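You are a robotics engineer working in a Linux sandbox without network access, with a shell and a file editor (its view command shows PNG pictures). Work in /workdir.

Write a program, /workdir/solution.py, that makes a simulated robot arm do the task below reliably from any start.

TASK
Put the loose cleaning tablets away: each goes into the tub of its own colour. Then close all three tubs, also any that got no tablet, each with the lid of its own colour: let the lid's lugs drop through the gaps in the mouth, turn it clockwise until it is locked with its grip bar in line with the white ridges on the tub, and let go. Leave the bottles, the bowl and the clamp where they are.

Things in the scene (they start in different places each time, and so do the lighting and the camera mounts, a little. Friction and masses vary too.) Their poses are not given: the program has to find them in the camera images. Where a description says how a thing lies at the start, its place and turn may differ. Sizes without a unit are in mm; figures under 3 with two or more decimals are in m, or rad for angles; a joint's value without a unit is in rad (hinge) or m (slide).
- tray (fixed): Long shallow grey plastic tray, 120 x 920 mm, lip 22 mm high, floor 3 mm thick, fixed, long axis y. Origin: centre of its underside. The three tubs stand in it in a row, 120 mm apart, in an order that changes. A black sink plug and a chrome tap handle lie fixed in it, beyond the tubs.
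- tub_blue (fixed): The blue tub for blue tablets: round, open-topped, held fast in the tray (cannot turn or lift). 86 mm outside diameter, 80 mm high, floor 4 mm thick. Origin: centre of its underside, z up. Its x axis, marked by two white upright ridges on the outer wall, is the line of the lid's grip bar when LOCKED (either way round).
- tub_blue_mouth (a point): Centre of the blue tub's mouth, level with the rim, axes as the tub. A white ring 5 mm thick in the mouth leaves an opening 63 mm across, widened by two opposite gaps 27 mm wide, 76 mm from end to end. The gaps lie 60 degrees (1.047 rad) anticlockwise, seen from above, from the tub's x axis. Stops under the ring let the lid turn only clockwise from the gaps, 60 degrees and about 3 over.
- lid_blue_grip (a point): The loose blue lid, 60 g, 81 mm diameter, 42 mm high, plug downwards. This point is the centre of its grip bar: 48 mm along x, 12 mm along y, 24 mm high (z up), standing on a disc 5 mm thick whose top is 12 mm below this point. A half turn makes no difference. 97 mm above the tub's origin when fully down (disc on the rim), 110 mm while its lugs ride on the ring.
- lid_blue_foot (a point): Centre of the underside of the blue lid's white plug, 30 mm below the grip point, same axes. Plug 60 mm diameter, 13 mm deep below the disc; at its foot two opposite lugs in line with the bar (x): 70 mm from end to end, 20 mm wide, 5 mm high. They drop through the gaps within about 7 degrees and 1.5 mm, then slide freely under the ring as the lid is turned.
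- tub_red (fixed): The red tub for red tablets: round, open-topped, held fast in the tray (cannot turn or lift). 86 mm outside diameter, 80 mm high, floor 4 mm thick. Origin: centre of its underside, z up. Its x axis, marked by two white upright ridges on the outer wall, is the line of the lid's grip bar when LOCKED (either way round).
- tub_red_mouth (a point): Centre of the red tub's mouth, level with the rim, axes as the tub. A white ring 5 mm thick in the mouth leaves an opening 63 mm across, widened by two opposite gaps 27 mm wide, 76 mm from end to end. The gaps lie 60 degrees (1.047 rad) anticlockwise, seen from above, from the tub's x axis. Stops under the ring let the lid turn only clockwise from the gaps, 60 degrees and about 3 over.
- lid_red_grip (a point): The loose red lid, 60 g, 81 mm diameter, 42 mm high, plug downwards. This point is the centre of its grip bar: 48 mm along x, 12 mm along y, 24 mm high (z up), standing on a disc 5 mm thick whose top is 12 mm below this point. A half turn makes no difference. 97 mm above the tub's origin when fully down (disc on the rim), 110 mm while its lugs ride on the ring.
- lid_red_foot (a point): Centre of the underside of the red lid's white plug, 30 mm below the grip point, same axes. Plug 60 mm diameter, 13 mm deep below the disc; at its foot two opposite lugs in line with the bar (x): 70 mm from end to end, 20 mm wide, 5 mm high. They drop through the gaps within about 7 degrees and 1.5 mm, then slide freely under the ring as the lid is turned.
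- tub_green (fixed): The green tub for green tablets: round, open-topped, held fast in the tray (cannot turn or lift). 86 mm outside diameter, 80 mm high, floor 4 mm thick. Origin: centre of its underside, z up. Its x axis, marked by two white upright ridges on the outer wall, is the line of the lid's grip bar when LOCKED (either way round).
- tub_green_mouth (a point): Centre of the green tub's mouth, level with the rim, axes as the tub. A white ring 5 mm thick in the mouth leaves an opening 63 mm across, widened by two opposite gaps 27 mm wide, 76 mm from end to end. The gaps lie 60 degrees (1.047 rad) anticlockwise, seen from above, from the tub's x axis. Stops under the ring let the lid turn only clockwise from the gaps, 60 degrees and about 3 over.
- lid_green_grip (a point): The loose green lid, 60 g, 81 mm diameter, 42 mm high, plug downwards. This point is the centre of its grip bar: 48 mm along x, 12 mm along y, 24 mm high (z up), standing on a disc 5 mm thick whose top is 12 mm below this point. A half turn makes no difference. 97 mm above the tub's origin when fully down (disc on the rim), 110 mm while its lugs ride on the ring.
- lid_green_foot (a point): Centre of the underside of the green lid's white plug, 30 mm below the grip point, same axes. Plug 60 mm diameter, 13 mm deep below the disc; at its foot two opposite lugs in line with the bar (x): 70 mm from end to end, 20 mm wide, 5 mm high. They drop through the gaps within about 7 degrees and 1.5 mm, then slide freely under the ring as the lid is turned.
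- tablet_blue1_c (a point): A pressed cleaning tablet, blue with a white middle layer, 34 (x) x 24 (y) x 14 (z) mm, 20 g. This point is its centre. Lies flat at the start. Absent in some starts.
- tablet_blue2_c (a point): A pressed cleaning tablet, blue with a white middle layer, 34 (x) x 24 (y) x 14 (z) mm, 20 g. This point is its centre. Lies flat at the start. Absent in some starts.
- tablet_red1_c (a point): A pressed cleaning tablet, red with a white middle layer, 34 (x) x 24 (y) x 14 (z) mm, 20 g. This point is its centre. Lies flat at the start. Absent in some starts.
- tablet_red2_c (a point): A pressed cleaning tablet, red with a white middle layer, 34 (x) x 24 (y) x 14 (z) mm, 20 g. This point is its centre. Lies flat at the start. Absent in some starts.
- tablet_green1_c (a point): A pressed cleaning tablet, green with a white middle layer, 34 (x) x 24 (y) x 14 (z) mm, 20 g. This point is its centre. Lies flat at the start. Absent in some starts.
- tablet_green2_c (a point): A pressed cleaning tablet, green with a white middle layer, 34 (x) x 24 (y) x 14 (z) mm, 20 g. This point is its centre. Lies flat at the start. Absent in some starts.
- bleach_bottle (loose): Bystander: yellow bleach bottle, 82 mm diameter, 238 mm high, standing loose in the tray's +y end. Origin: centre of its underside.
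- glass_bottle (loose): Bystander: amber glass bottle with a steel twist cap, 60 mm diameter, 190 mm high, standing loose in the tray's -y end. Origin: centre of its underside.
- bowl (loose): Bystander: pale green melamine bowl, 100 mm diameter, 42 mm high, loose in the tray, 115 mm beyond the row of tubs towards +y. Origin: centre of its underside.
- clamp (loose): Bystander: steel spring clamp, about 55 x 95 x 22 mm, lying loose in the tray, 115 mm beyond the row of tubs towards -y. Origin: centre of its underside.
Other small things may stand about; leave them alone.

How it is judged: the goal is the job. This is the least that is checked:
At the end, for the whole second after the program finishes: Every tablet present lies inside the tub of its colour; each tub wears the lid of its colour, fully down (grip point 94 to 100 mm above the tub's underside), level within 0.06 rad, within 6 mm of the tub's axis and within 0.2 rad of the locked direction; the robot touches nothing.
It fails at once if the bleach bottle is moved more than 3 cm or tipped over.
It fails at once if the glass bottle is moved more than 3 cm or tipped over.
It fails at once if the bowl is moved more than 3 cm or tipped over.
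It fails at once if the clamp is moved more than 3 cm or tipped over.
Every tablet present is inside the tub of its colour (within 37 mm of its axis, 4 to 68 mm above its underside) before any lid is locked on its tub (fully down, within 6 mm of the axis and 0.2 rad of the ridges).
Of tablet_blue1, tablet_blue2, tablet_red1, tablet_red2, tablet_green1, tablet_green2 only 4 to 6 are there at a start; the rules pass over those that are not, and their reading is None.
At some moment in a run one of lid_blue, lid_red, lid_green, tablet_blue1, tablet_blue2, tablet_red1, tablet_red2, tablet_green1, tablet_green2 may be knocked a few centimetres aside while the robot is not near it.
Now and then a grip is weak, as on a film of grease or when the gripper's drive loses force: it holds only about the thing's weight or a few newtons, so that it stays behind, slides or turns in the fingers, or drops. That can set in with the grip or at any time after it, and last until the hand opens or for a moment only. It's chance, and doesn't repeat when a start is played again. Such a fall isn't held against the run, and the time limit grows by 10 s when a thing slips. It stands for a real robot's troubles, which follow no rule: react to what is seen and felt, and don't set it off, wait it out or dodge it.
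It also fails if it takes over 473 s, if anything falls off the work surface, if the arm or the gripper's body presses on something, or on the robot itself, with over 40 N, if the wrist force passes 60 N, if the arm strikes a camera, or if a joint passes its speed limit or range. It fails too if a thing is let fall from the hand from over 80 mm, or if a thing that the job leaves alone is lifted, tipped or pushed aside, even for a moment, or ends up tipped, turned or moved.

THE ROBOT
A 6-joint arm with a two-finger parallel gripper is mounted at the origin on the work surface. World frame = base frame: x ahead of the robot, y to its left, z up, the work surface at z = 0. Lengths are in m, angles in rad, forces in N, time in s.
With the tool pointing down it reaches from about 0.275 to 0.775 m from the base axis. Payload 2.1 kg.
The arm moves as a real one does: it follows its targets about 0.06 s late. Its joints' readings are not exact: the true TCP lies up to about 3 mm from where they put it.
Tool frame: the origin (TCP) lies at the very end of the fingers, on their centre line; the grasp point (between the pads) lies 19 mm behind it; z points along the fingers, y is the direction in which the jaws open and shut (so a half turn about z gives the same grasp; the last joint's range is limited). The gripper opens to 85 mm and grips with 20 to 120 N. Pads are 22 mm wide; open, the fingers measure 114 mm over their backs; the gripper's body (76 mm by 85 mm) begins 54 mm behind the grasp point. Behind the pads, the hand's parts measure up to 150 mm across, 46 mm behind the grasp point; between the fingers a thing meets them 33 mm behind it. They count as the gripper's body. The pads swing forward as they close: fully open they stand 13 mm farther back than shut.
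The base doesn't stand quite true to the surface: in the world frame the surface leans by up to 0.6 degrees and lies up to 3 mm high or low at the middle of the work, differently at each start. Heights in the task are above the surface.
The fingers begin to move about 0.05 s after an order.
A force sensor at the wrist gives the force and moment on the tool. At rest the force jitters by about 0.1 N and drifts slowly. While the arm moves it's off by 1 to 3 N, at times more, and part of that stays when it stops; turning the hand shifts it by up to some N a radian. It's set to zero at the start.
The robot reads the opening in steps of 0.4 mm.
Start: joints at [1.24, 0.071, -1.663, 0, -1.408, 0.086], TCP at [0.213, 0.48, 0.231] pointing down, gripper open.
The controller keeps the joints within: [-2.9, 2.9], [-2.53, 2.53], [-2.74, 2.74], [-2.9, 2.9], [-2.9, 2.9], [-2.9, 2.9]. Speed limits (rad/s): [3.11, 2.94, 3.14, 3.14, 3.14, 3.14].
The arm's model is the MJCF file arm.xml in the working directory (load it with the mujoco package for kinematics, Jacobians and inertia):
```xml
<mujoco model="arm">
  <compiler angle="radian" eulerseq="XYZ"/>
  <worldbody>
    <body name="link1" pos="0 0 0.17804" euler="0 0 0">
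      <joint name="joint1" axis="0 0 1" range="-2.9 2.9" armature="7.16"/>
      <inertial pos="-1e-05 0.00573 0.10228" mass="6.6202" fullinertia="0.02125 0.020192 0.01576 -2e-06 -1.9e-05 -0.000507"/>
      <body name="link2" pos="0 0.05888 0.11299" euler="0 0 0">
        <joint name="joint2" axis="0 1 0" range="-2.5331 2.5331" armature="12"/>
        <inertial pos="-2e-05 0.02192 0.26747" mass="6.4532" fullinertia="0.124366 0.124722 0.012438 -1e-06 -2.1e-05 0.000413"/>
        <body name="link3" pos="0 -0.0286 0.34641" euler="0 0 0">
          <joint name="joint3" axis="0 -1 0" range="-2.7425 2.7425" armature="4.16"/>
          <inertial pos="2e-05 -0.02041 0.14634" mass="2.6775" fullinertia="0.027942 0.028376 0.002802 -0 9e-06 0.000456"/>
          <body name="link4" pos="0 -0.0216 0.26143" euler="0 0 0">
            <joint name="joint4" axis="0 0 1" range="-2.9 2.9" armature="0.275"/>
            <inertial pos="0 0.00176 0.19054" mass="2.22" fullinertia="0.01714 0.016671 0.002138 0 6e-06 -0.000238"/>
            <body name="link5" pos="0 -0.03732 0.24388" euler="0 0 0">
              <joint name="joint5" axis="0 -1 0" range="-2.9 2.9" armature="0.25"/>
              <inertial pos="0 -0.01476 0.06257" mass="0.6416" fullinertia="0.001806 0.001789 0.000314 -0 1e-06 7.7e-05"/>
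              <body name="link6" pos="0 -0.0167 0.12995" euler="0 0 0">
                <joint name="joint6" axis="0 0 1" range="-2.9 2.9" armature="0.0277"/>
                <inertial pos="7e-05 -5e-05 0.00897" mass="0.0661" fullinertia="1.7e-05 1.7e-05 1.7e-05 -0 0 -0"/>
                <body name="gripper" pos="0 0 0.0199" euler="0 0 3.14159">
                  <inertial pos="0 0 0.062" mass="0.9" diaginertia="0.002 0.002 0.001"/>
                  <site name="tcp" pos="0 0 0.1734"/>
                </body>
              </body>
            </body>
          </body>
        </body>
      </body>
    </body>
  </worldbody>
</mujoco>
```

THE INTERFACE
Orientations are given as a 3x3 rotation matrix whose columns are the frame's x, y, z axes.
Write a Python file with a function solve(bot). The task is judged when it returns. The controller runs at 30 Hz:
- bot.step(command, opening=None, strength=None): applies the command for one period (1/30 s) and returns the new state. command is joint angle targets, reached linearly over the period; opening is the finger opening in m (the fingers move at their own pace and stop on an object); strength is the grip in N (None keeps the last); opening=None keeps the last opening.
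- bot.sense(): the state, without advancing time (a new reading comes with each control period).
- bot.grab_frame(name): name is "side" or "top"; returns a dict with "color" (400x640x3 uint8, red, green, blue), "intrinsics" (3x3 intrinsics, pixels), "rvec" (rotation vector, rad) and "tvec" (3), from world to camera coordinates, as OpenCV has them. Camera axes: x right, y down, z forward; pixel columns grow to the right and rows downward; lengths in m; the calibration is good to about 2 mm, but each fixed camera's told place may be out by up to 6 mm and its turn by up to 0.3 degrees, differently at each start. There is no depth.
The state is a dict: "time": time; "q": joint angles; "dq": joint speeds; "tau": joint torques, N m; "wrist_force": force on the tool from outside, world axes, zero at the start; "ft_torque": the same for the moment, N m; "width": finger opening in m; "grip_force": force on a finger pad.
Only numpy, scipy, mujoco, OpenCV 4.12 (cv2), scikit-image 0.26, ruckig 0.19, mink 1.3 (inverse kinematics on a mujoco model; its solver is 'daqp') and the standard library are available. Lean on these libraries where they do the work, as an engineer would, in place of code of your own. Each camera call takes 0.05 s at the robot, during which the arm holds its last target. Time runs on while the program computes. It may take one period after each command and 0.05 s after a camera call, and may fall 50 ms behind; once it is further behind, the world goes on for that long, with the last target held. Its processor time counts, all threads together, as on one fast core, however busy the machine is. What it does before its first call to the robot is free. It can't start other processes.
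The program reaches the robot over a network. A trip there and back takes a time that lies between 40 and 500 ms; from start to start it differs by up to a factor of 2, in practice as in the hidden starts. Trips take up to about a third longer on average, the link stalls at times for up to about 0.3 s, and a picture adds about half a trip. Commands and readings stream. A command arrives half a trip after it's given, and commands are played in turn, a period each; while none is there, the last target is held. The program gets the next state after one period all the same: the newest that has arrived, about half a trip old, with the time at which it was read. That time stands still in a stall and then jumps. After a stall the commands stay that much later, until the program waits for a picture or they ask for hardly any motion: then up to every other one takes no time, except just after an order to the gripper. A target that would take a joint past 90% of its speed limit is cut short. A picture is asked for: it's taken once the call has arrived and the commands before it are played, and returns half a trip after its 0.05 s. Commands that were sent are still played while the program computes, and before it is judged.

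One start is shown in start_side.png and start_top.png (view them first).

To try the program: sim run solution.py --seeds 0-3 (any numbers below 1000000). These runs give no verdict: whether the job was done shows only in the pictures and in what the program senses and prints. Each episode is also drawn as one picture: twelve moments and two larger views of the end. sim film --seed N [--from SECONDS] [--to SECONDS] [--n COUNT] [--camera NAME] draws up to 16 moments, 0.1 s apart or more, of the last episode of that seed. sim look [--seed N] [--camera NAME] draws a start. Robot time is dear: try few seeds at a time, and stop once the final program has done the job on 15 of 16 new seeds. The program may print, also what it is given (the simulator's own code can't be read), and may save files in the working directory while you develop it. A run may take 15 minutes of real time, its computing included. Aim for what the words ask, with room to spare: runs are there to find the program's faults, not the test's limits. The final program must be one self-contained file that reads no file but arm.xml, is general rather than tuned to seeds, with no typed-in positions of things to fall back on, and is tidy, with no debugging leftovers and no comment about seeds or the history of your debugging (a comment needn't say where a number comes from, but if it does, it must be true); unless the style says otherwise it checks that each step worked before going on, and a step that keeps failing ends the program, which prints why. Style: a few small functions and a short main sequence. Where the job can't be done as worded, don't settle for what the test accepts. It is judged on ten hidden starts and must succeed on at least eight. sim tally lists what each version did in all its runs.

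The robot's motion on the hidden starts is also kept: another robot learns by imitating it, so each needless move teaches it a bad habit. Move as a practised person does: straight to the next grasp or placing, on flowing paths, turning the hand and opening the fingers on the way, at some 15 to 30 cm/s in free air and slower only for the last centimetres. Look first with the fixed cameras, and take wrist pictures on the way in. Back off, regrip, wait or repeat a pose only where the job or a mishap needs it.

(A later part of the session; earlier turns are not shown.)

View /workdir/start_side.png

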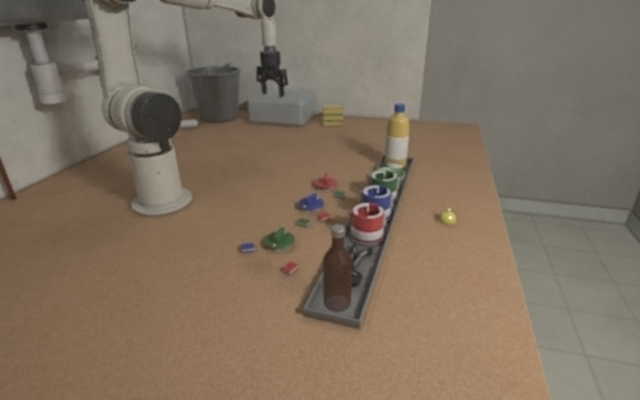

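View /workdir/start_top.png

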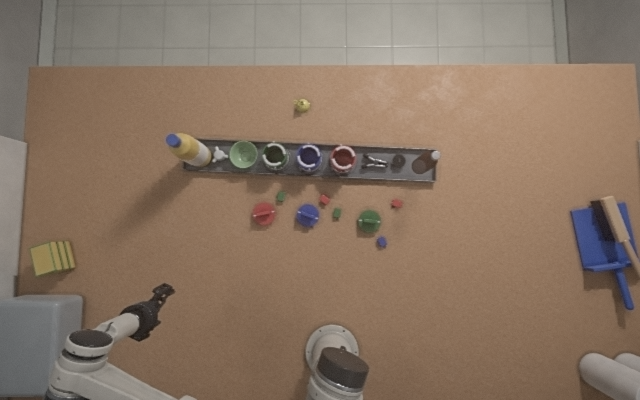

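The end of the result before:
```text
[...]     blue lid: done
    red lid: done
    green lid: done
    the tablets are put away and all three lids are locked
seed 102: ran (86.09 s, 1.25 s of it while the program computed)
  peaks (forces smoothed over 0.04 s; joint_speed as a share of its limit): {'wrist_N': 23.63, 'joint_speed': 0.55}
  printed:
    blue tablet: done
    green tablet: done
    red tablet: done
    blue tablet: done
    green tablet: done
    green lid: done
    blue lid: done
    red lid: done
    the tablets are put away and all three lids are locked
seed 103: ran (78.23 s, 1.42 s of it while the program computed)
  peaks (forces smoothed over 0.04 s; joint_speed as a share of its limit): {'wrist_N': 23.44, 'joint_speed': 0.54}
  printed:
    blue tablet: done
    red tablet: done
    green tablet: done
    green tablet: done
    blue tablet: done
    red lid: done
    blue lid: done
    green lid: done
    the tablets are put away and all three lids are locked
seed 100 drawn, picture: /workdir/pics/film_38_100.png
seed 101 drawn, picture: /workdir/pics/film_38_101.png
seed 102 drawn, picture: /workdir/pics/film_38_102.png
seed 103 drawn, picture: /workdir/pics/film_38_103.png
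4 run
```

View /workdir/pics/film_38_100.png

View /workdir/pics/film_38_101.png

View /workdir/pics/film_38_102.png

View /workdir/pics/film_38_103.png

```bash
cd /workdir && sed -n 318,562p solution.py
```

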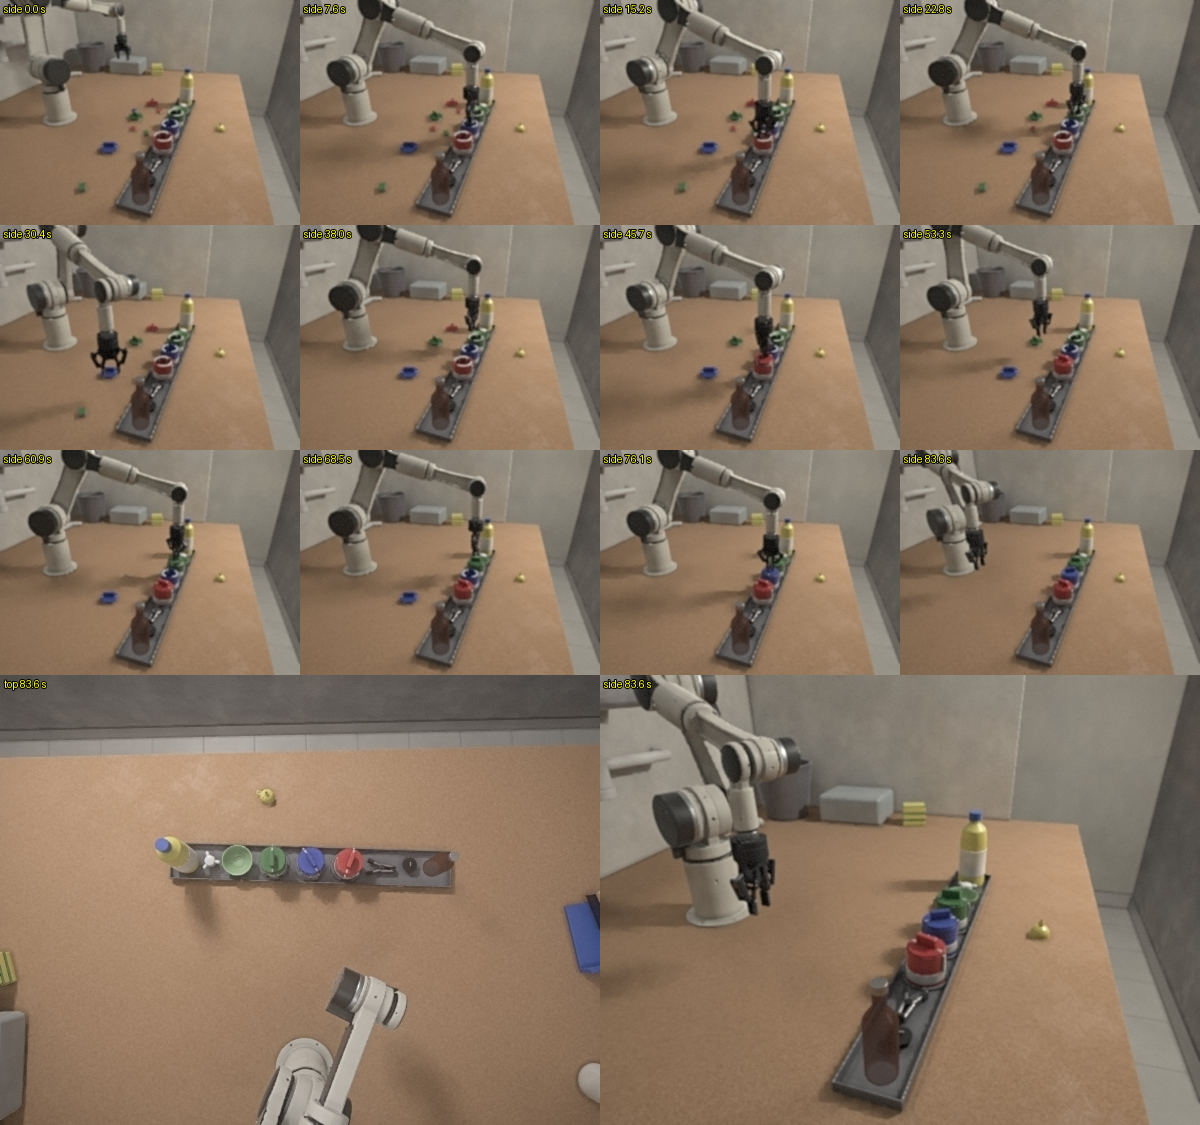

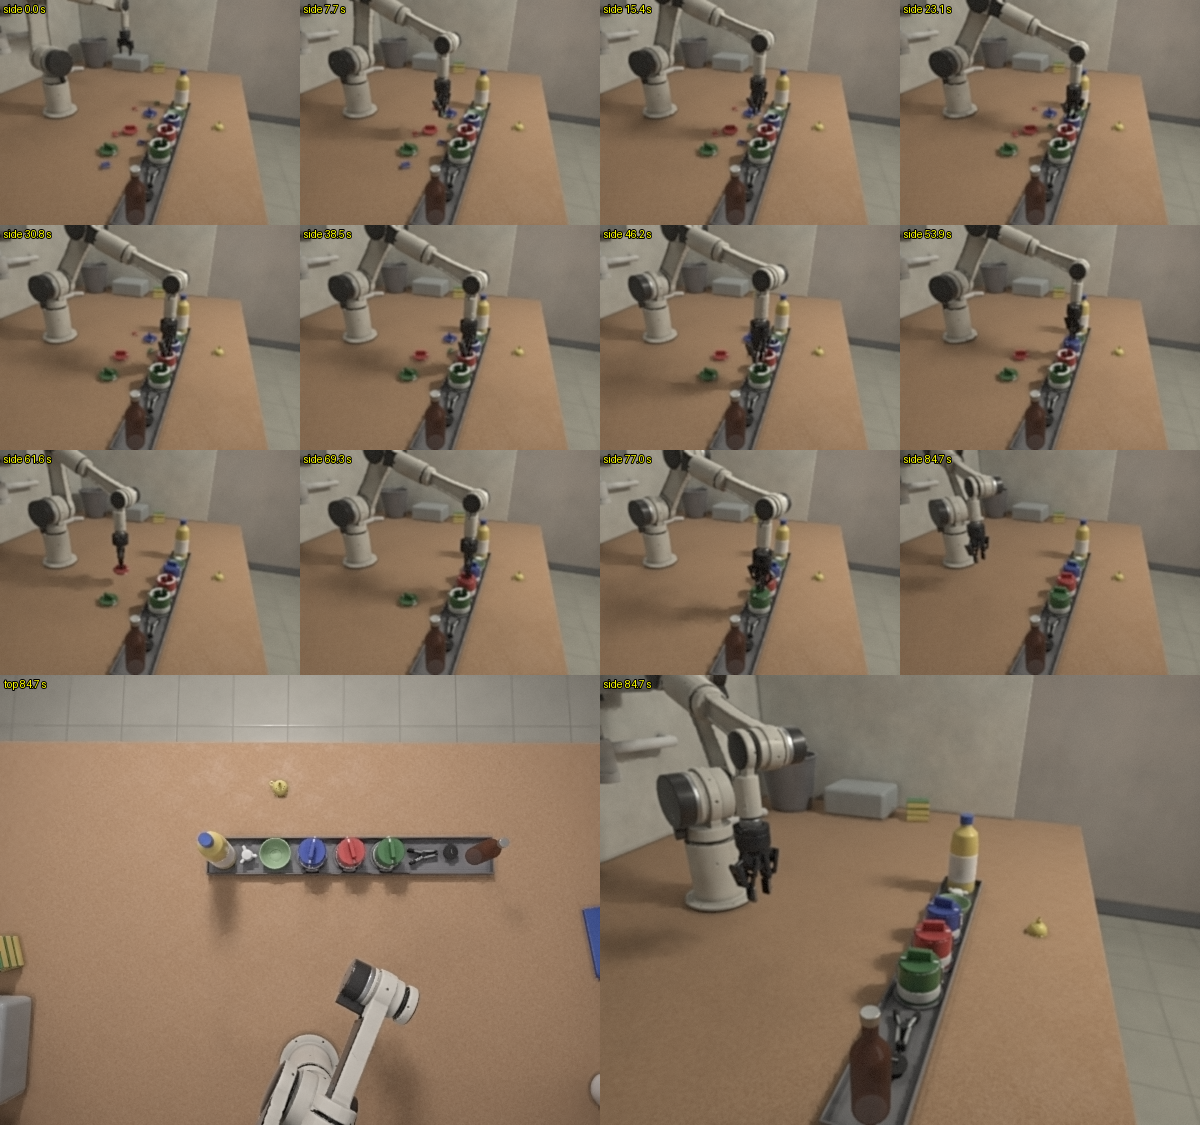

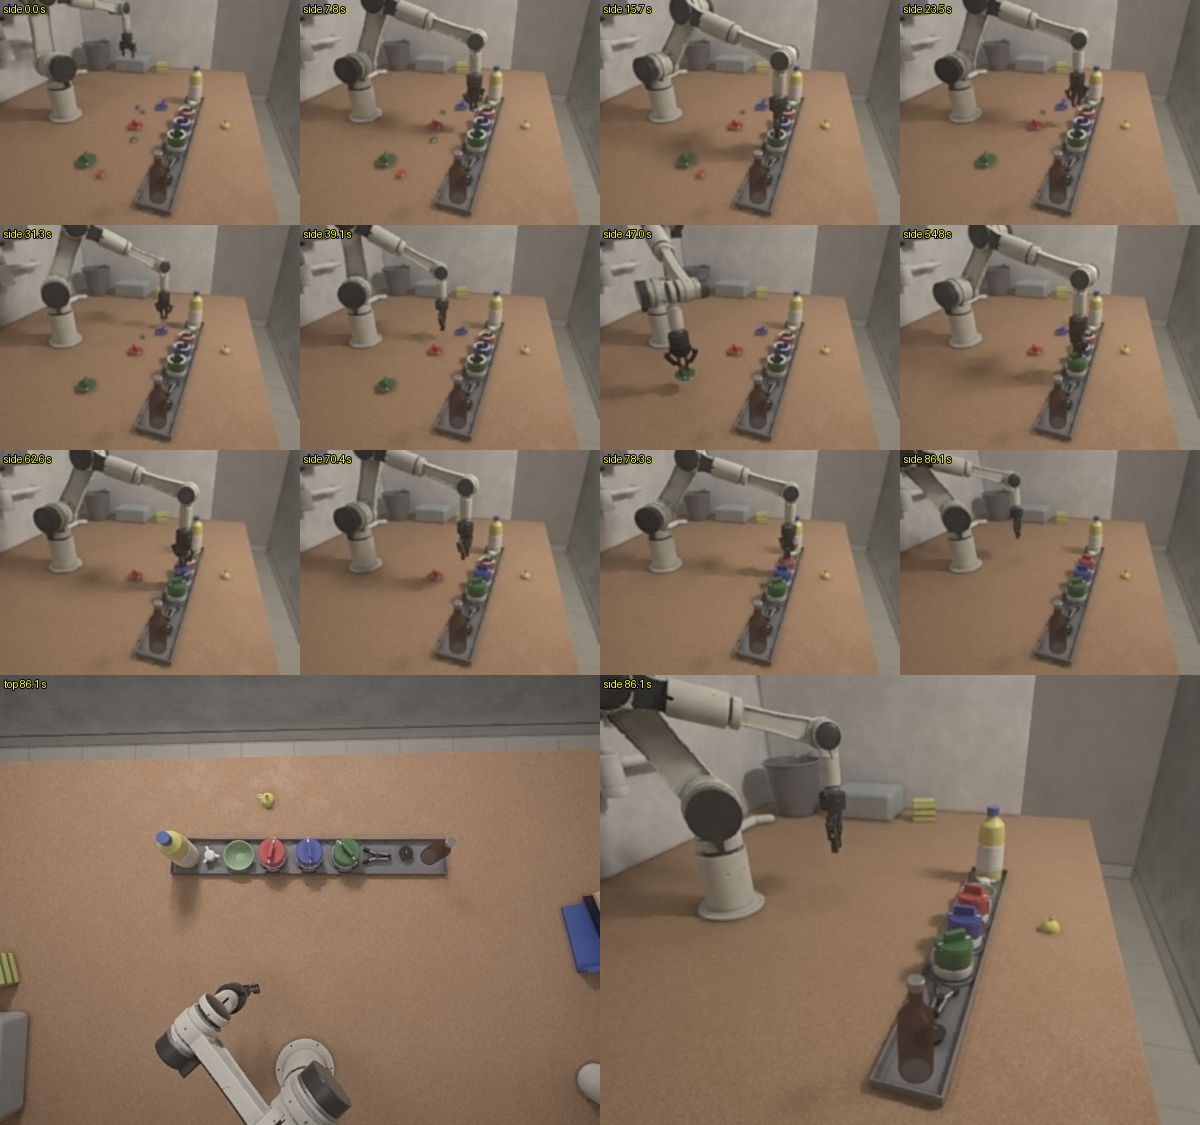

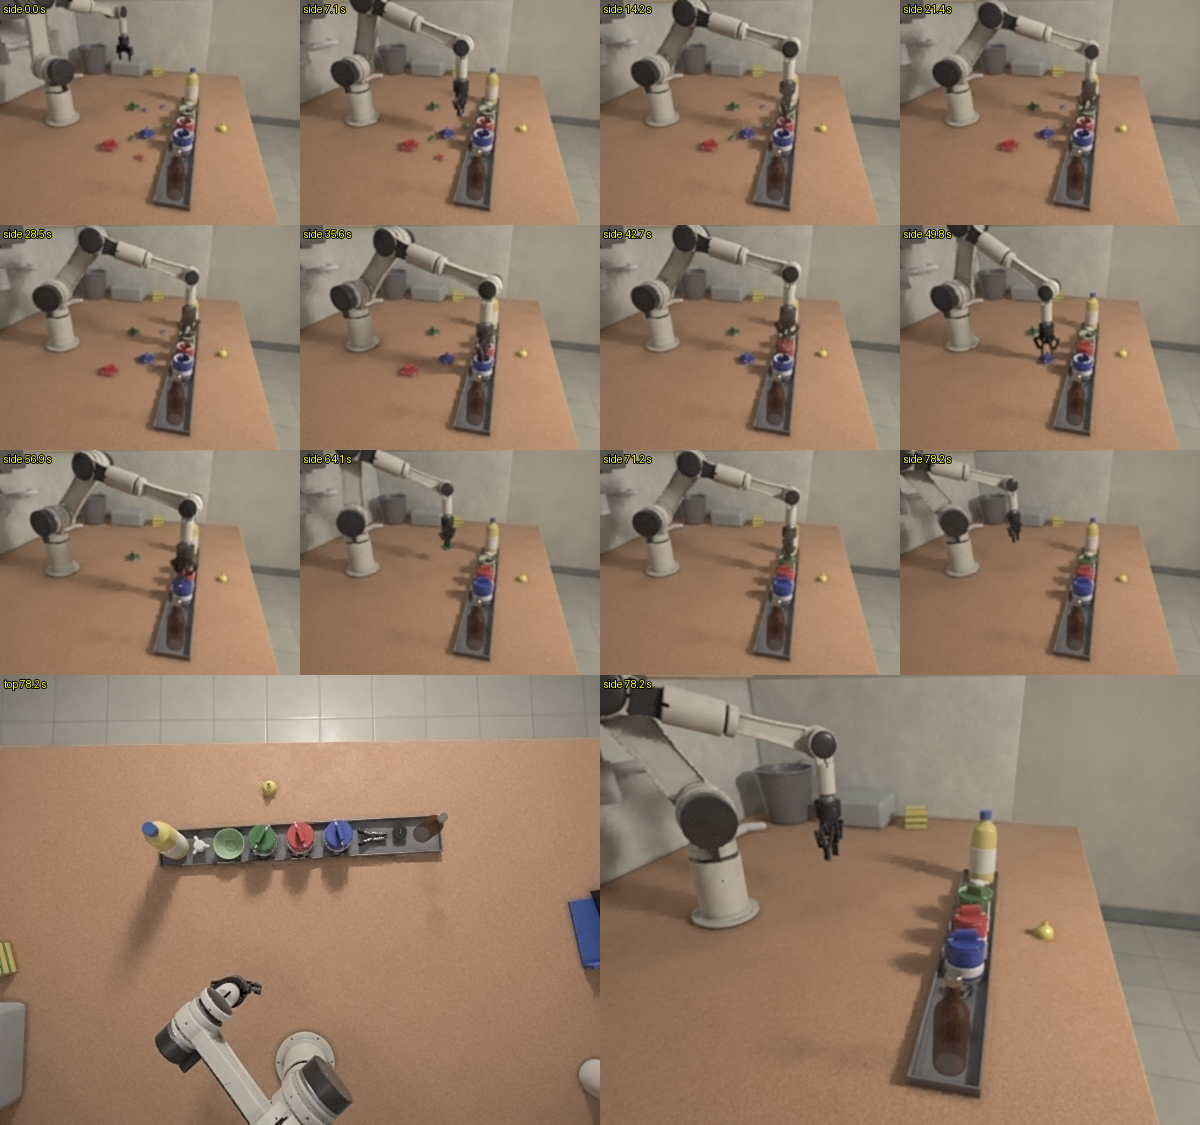

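```text

    def __init__(self, top, side, tubs):
        self.told = {"top": top.told, "side": side.told}
        self.tub_pixels = np.array(sorted((tub.pixel for tub in tubs), key=lambda pixel: pixel[0]))
        self.pairs = []  # (top pixel, height, side pixel, accuracy in pixels)
        self.hands = []  # (camera name, TCP as read, pixel, accuracy in pixels)
        self.apply(np.zeros(len(self.PRIOR)))

    def apply(self, x):
        self.x, self.cameras = x, {}
        *cameras, surface, self.arm_error = np.split(x * self.PRIOR, [6, 12, 15])
        for (name, told), error in zip(self.told.items(), cameras):
            rotation = told.rotation @ cv2.Rodrigues(error[3:])[0]
            self.cameras[name] = Camera(told.intrinsics, rotation, told.eye + error[:3])
        self.surface = surface - [0, 0, MID_REACH * surface[0]]

    def offset(self, point):
        """The true TCP less the one read, from a radial, a sideways and a sagging error."""
        radius = np.hypot(*point[:2])
        return rot_z(np.arctan2(point[1], point[0])) @ (self.arm_error * [1, 1, radius - MID_REACH])

    def point(self, pixel, height):
        return self.cameras["top"].back_project(pixel, height, self.surface)

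    def xy(self, thing):
        return self.point(thing.pixel, thing.height)[:2]

    def pose(self, xy, height, yaw):
        """The pose to command so that the TCP gets to xy, at a height above the surface."""
        point = np.r_[xy, self.surface @ np.r_[xy, 1] + height]
        return np.r_[point - self.offset(point), yaw]

    def residuals(self, x):
        self.apply(x)
        top, heights, side, accuracy = map(np.array, zip(*self.pairs))
        pairs = (self.cameras["side"].project(self.point(top, heights)) - side) / accuracy[:, None]
        hands = [(self.cameras[name].project(tcp + self.offset(tcp)) - pixel) / accuracy
                 for name, tcp, pixel, accuracy in self.hands]
        ends = self.point(self.tub_pixels[[0, 2]], HEIGHT["tub"])
        row = (np.linalg.norm(ends[0] - ends[1]) - 2 * TUB_PITCH) / (0.25 * MM)
        return np.r_[x, row, pairs.ravel(), np.ravel(hands)]

    def solve(self):
        self.apply(least_squares(self.residuals, self.x, loss="soft_l1", f_scale=1.5, ftol=1e-3, max_nfev=12).x)
        if abs(self.x).max() > 8:
            raise Failure("the cameras and the arm do not agree on where things are")

    def sight(self, side, thing, search):
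        """The thing's pixel in the side picture, and the share left unexplained."""
        pose = np.r_[self.point(thing.pixel, thing.height), thing.yaw]
        if thing.kind == "tub":
            fit = fit_shape(self.cameras["side"], side.light, LUMA_BLUR["side"], MOUTH, pose, search=search)
        else:
            others = grow(np.any([side.masks[c] for c in COLOURS if c != thing.colour], axis=0), 2)
            fit = fit_shape(self.cameras["side"], side.tint, CHROMA_BLUR, LID if thing.kind == "lid" else TABLET,
                            pose, margin=3, search=search, ignore=others)
        return fit[0], fit[2]

    def add_things(self, side, things, search):
        """Use things that both cameras see."""
        for thing in things:
            pixel, error = self.sight(side, thing, search)
            if error < 0.3:
                self.pairs.append((thing.pixel, thing.height, pixel, 0.12 if thing.kind == "tub" else 0.3))
        if not self.pairs:
            raise Failure("the side camera does not see the tubs")
        self.solve()

    def add_hand(self, picture, pose, opening, backdrop, search, accuracy):
        """Use the hand's outline in a picture taken at a pose."""
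        camera = self.cameras[picture.name]
        true = pose + np.r_[self.offset(pose), 0]
        wrist = silhouette(camera, disc(38, 165, 300) * MM + true[:3])
        ignore = wrist | grow(picture.coloured, 1)
        pixel, _, error = fit_shape(camera, picture.light, LUMA_BLUR[picture.name], hand_shape(opening), true,
                                    margin=3, search=search, ignore=ignore, backdrop=backdrop)
        if error < 0.25:
            self.hands.append((picture.name, pose[:3], pixel, accuracy))
            self.solve()


class Scene:
    """Where the tubs and the things still to be moved are, kept up to date from the top camera."""

    def __init__(self, arm):
        self.arm = arm
        top, self.side = Picture(arm.bot, "top"), Picture(arm.bot, "side")
        self.tubs = find_tubs(top)
        self.cal = Calibration(top, self.side, self.tubs.values())
        self.cal.add_things(self.side, self.tubs.values(), search=6)
        self.fixtures = self.find_fixtures(top)
        self.ring_light = {colour: self.mouth_light(top, tub) for colour, tub in self.tubs.items()}
        self.loose = find_loose(top, self.fixtures | self.arm_mask())
        self.aim = np.array([-1.3, 0.7]) * MM  # where the mouths are felt, less where they are seen
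        self.turned = set()  # colours whose lid was felt to lock
        self.locked = {}  # the lids that were then seen in line with the ridges
        if sorted(thing.colour for thing in self.loose if thing.kind == "lid") != sorted(COLOURS):
            raise Failure("cannot find one lid of each colour")
        self.cal.add_things(self.side, self.loose, search=1)
        for picture in (top, self.side):
            backdrop = cv2.morphologyEx(blur(picture.light, 1), cv2.MORPH_CLOSE, np.ones((41, 41)))
            self.cal.add_hand(picture, *arm.read(), backdrop, search=5, accuracy=0.5)

    def find_fixtures(self, top):
        """The pixels of the tubs and of all else that has some colour in the tray and beyond it."""
        from_tray_on = self.outline([self.in_tray(along, out, 0) for along in (-0.7, 0.7) for out in (0.055, -0.5)])
        fixtures = grow((top.coloured | (top.hue.sum(2) < -0.03) | (top.hue[..., 0] > 0.07)) & from_tray_on, 1)
        for tub in self.tubs.values():
            fixtures |= self.outline(disc(47, 0, 100) * MM + np.r_[self.cal.xy(tub), 0])
        return fixtures

    def tray_axes(self):
        """The middle tub, and as rows the directions along the tray (+y) and out of it towards the robot."""
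        left, middle, right = self.cal.point(self.cal.tub_pixels, HEIGHT["tub"])[:, :2]
        along = (left - right) / np.linalg.norm(left - right)
        return middle, np.array([along, [-along[1], along[0]]])

    def in_tray(self, along, out, *rest):
        middle, axes = self.tray_axes()
        return np.r_[middle + np.array([along, out]) @ axes, rest]

    def outline(self, points):
        return silhouette(self.cal.cameras["top"], np.array(points))

    def arm_mask(self):
        balls = (np.vstack([centre + disc(radius, -radius / 2, radius / 2) * MM for centre in ends])
                 for *ends, radius in self.arm.capsules())
        return np.any([self.outline(points) for points in balls], axis=0)

    def mouth_light(self, top, tub):
        return np.median(around(top, self.cal.cameras["top"], self.cal.point(tub.pixel, tub.height), 35 * MM)[1])

    def lid_on(self, top, tub):
        """The lid that covers the tub's white ring, if one does."""
        if self.mouth_light(top, tub) > 0.55 * self.ring_light[tub.colour]:
            return None
        pixel, yaw = measure_lid(top, self.cal.cameras["top"], np.r_[self.cal.xy(tub), SEATED_LID], None)
        return Thing("lid", tub.colour, pixel, yaw, on_tub=True)

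    def look(self):
        """Update the things from a top picture; returns the names of those that have gone missing."""
        top = Picture(self.arm.bot, "top")
        arm = self.arm_mask()

        def under_arm(thing):
            return arm[cv2.circle(np.zeros(arm.shape, np.uint8), thing.pixel.astype(int).tolist(),
                                  8 if thing.kind == "tablet" else 15, 1, -1) > 0].any()

        seen = find_loose(top, self.fixtures | arm)
        for colour, tub in self.tubs.items():
            if colour in self.locked or under_arm(tub):
                continue
            lid = self.lid_on(top, tub)
            if lid and colour in self.turned and abs(half_turn(lid.yaw - tub.yaw + LOCK_TURN)) < 0.12:
                self.locked[colour] = lid
            elif lid:
                seen.append(lid)
            self.turned.discard(colour)
        expected = [thing.name for thing in self.loose if thing.kind == "tablet"]
        expected += [f"{colour} lid" for colour in COLOURS if colour not in {*self.turned, *self.locked}]
        missing = Counter(expected) - Counter(thing.name for thing in seen)
        for thing in self.loose:
            if missing[thing.name] and under_arm(thing):
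                missing[thing.name] -= 1
                thing.hidden = True
                seen.append(thing)
        if not +missing:
            self.loose = seen
        return list(+missing)

    def colour_at_rim(self, side, tub):
        """The strength of colour at the front of the rim, as a share of the lid's: low if the white plug shows."""
        camera, centre = self.cal.cameras["side"], self.cal.point(tub.pixel, tub.height)
        facing = rot_z(np.arctan2(*(camera.eye - centre)[1::-1])).T * MM
        rim, lid = (np.median(side.hue.sum(2)[silhouette(camera, centre + box(xs, (-18, 18), [z]) @ facing)])
                    for xs, z in (((26, 33), 1), ((0, 12), 18)))
        return rim / lid

    def check_lids_down(self):
        """Take back as loose any lid that the side camera shows to be riding on the ring."""
        side = Picture(self.arm.bot, "side")
        self.loose = [self.locked.pop(colour) for colour, tub in self.tubs.items()
                      if self.colour_at_rim(side, tub) < 0.48]

    def still_there(self, thing):
        """Check with the side camera on a thing that the arm hides from the top one."""
        pixel, error = self.cal.sight(Picture(self.arm.bot, "side"), thing, search=0)
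        expected = self.cal.cameras["side"].project(self.cal.point(thing.pixel, thing.height))
        return error < 0.3 and np.linalg.norm(pixel - expected) < 1.2

    def obstacles(self, target):
        """What the hand must keep clear of, as upright capsules (end, end, radius, height)."""
        capsules = [(self.in_tray(-0.46, out), self.in_tray(0.46, out), 2 * MM, 22 * MM) for out in (-0.058, 0.058)]
        for sign, radius, height in ((1, 0.05, 0.045), (-1, 0.045, 0.025)):  # bowl and clamp, then the bottles
            capsules += [(self.in_tray(sign * 0.22, 0), self.in_tray(sign * 0.35, 0), radius, height),
                         (self.in_tray(sign * 0.38, 0), self.in_tray(sign * 0.43, 0), 0.045, 0.24)]
        for thing in [*self.tubs.values(), *self.loose]:
            xy, direction = self.cal.xy(thing), rot_z(thing.yaw)[:2, 0]
            sizes = {"tub": [(0, 45, 88)], "lid": [(0, 40.5, 18), (19, 7, 42)], "tablet": [(7, 13.5, 14)]}[thing.kind]
            capsules += [(xy - half * MM * direction, xy + half * MM * direction, radius * MM, height * MM)
                         for half, radius, height in sizes if thing is not target]
        return capsules


# ---------------------------------------------------------------- the arm

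PERIOD = 1 / 30
FAST, BRISK, SLOW, FEELING = 0.28, 0.15, 0.06, 0.006  # m/s
TURN_RATE = 1.5  # rad/s
WRIST_RANGE = 2.75
SENSOR_TO_LID_FOOT = 195 * MM
GRIP = 20  # N
CONTACT = 5  # N
MAX_LEAD = 3.5 * MM  # of the target over the reading while feeling down, which bounds the force


class Arm:
    """Smooth tool-down motion through waypoints, over a link that answers late."""

    def __init__(self, bot):
        self.bot = bot
        self.model = mujoco.MjModel.from_xml_path("arm.xml")
        self.data = mujoco.MjData(self.model)
        self.goal = mink.FrameTask("tcp", "site", position_cost=1.0, orientation_cost=0.3)
        self.target = mink.Configuration(self.model, np.array(bot.sense()["q"]))
        self.pose = self.read()[0]
        self.wrenches = deque(maxlen=30)

    def read(self):
        """The pose and the finger opening in the newest reading."""
        state = self.bot.sense()
        self.data.qpos[:] = state["q"]
        mujoco.mj_kinematics(self.model, self.data)
        axes = self.data.site_xmat[0]
        return np.r_[self.data.site_xpos[0], np.arctan2(axes[3], axes[0])], state["width"]

    def capsules(self):
        """(end, end, radius in mm) around the arm's links and joint housings, as last read."""
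        tcp = self.read()[0][:3]
        shoulder, elbow, forearm, wrist = self.data.xpos[2:6]
        left = self.data.xmat[2].reshape(3, 3)[:, 1]
        return [(shoulder, elbow + 0.05 * left, 75), (elbow - 0.01 * left, elbow + 0.09 * left, 70),
                (elbow - 0.02 * left, forearm, 45), (forearm, wrist + 0.04 * left, 45),
                (wrist, wrist + 0.07 * left, 45), (wrist, tcp, 45), (tcp + [0, 0, 0.05], tcp + [0, 0, 0.1], 68)]
```

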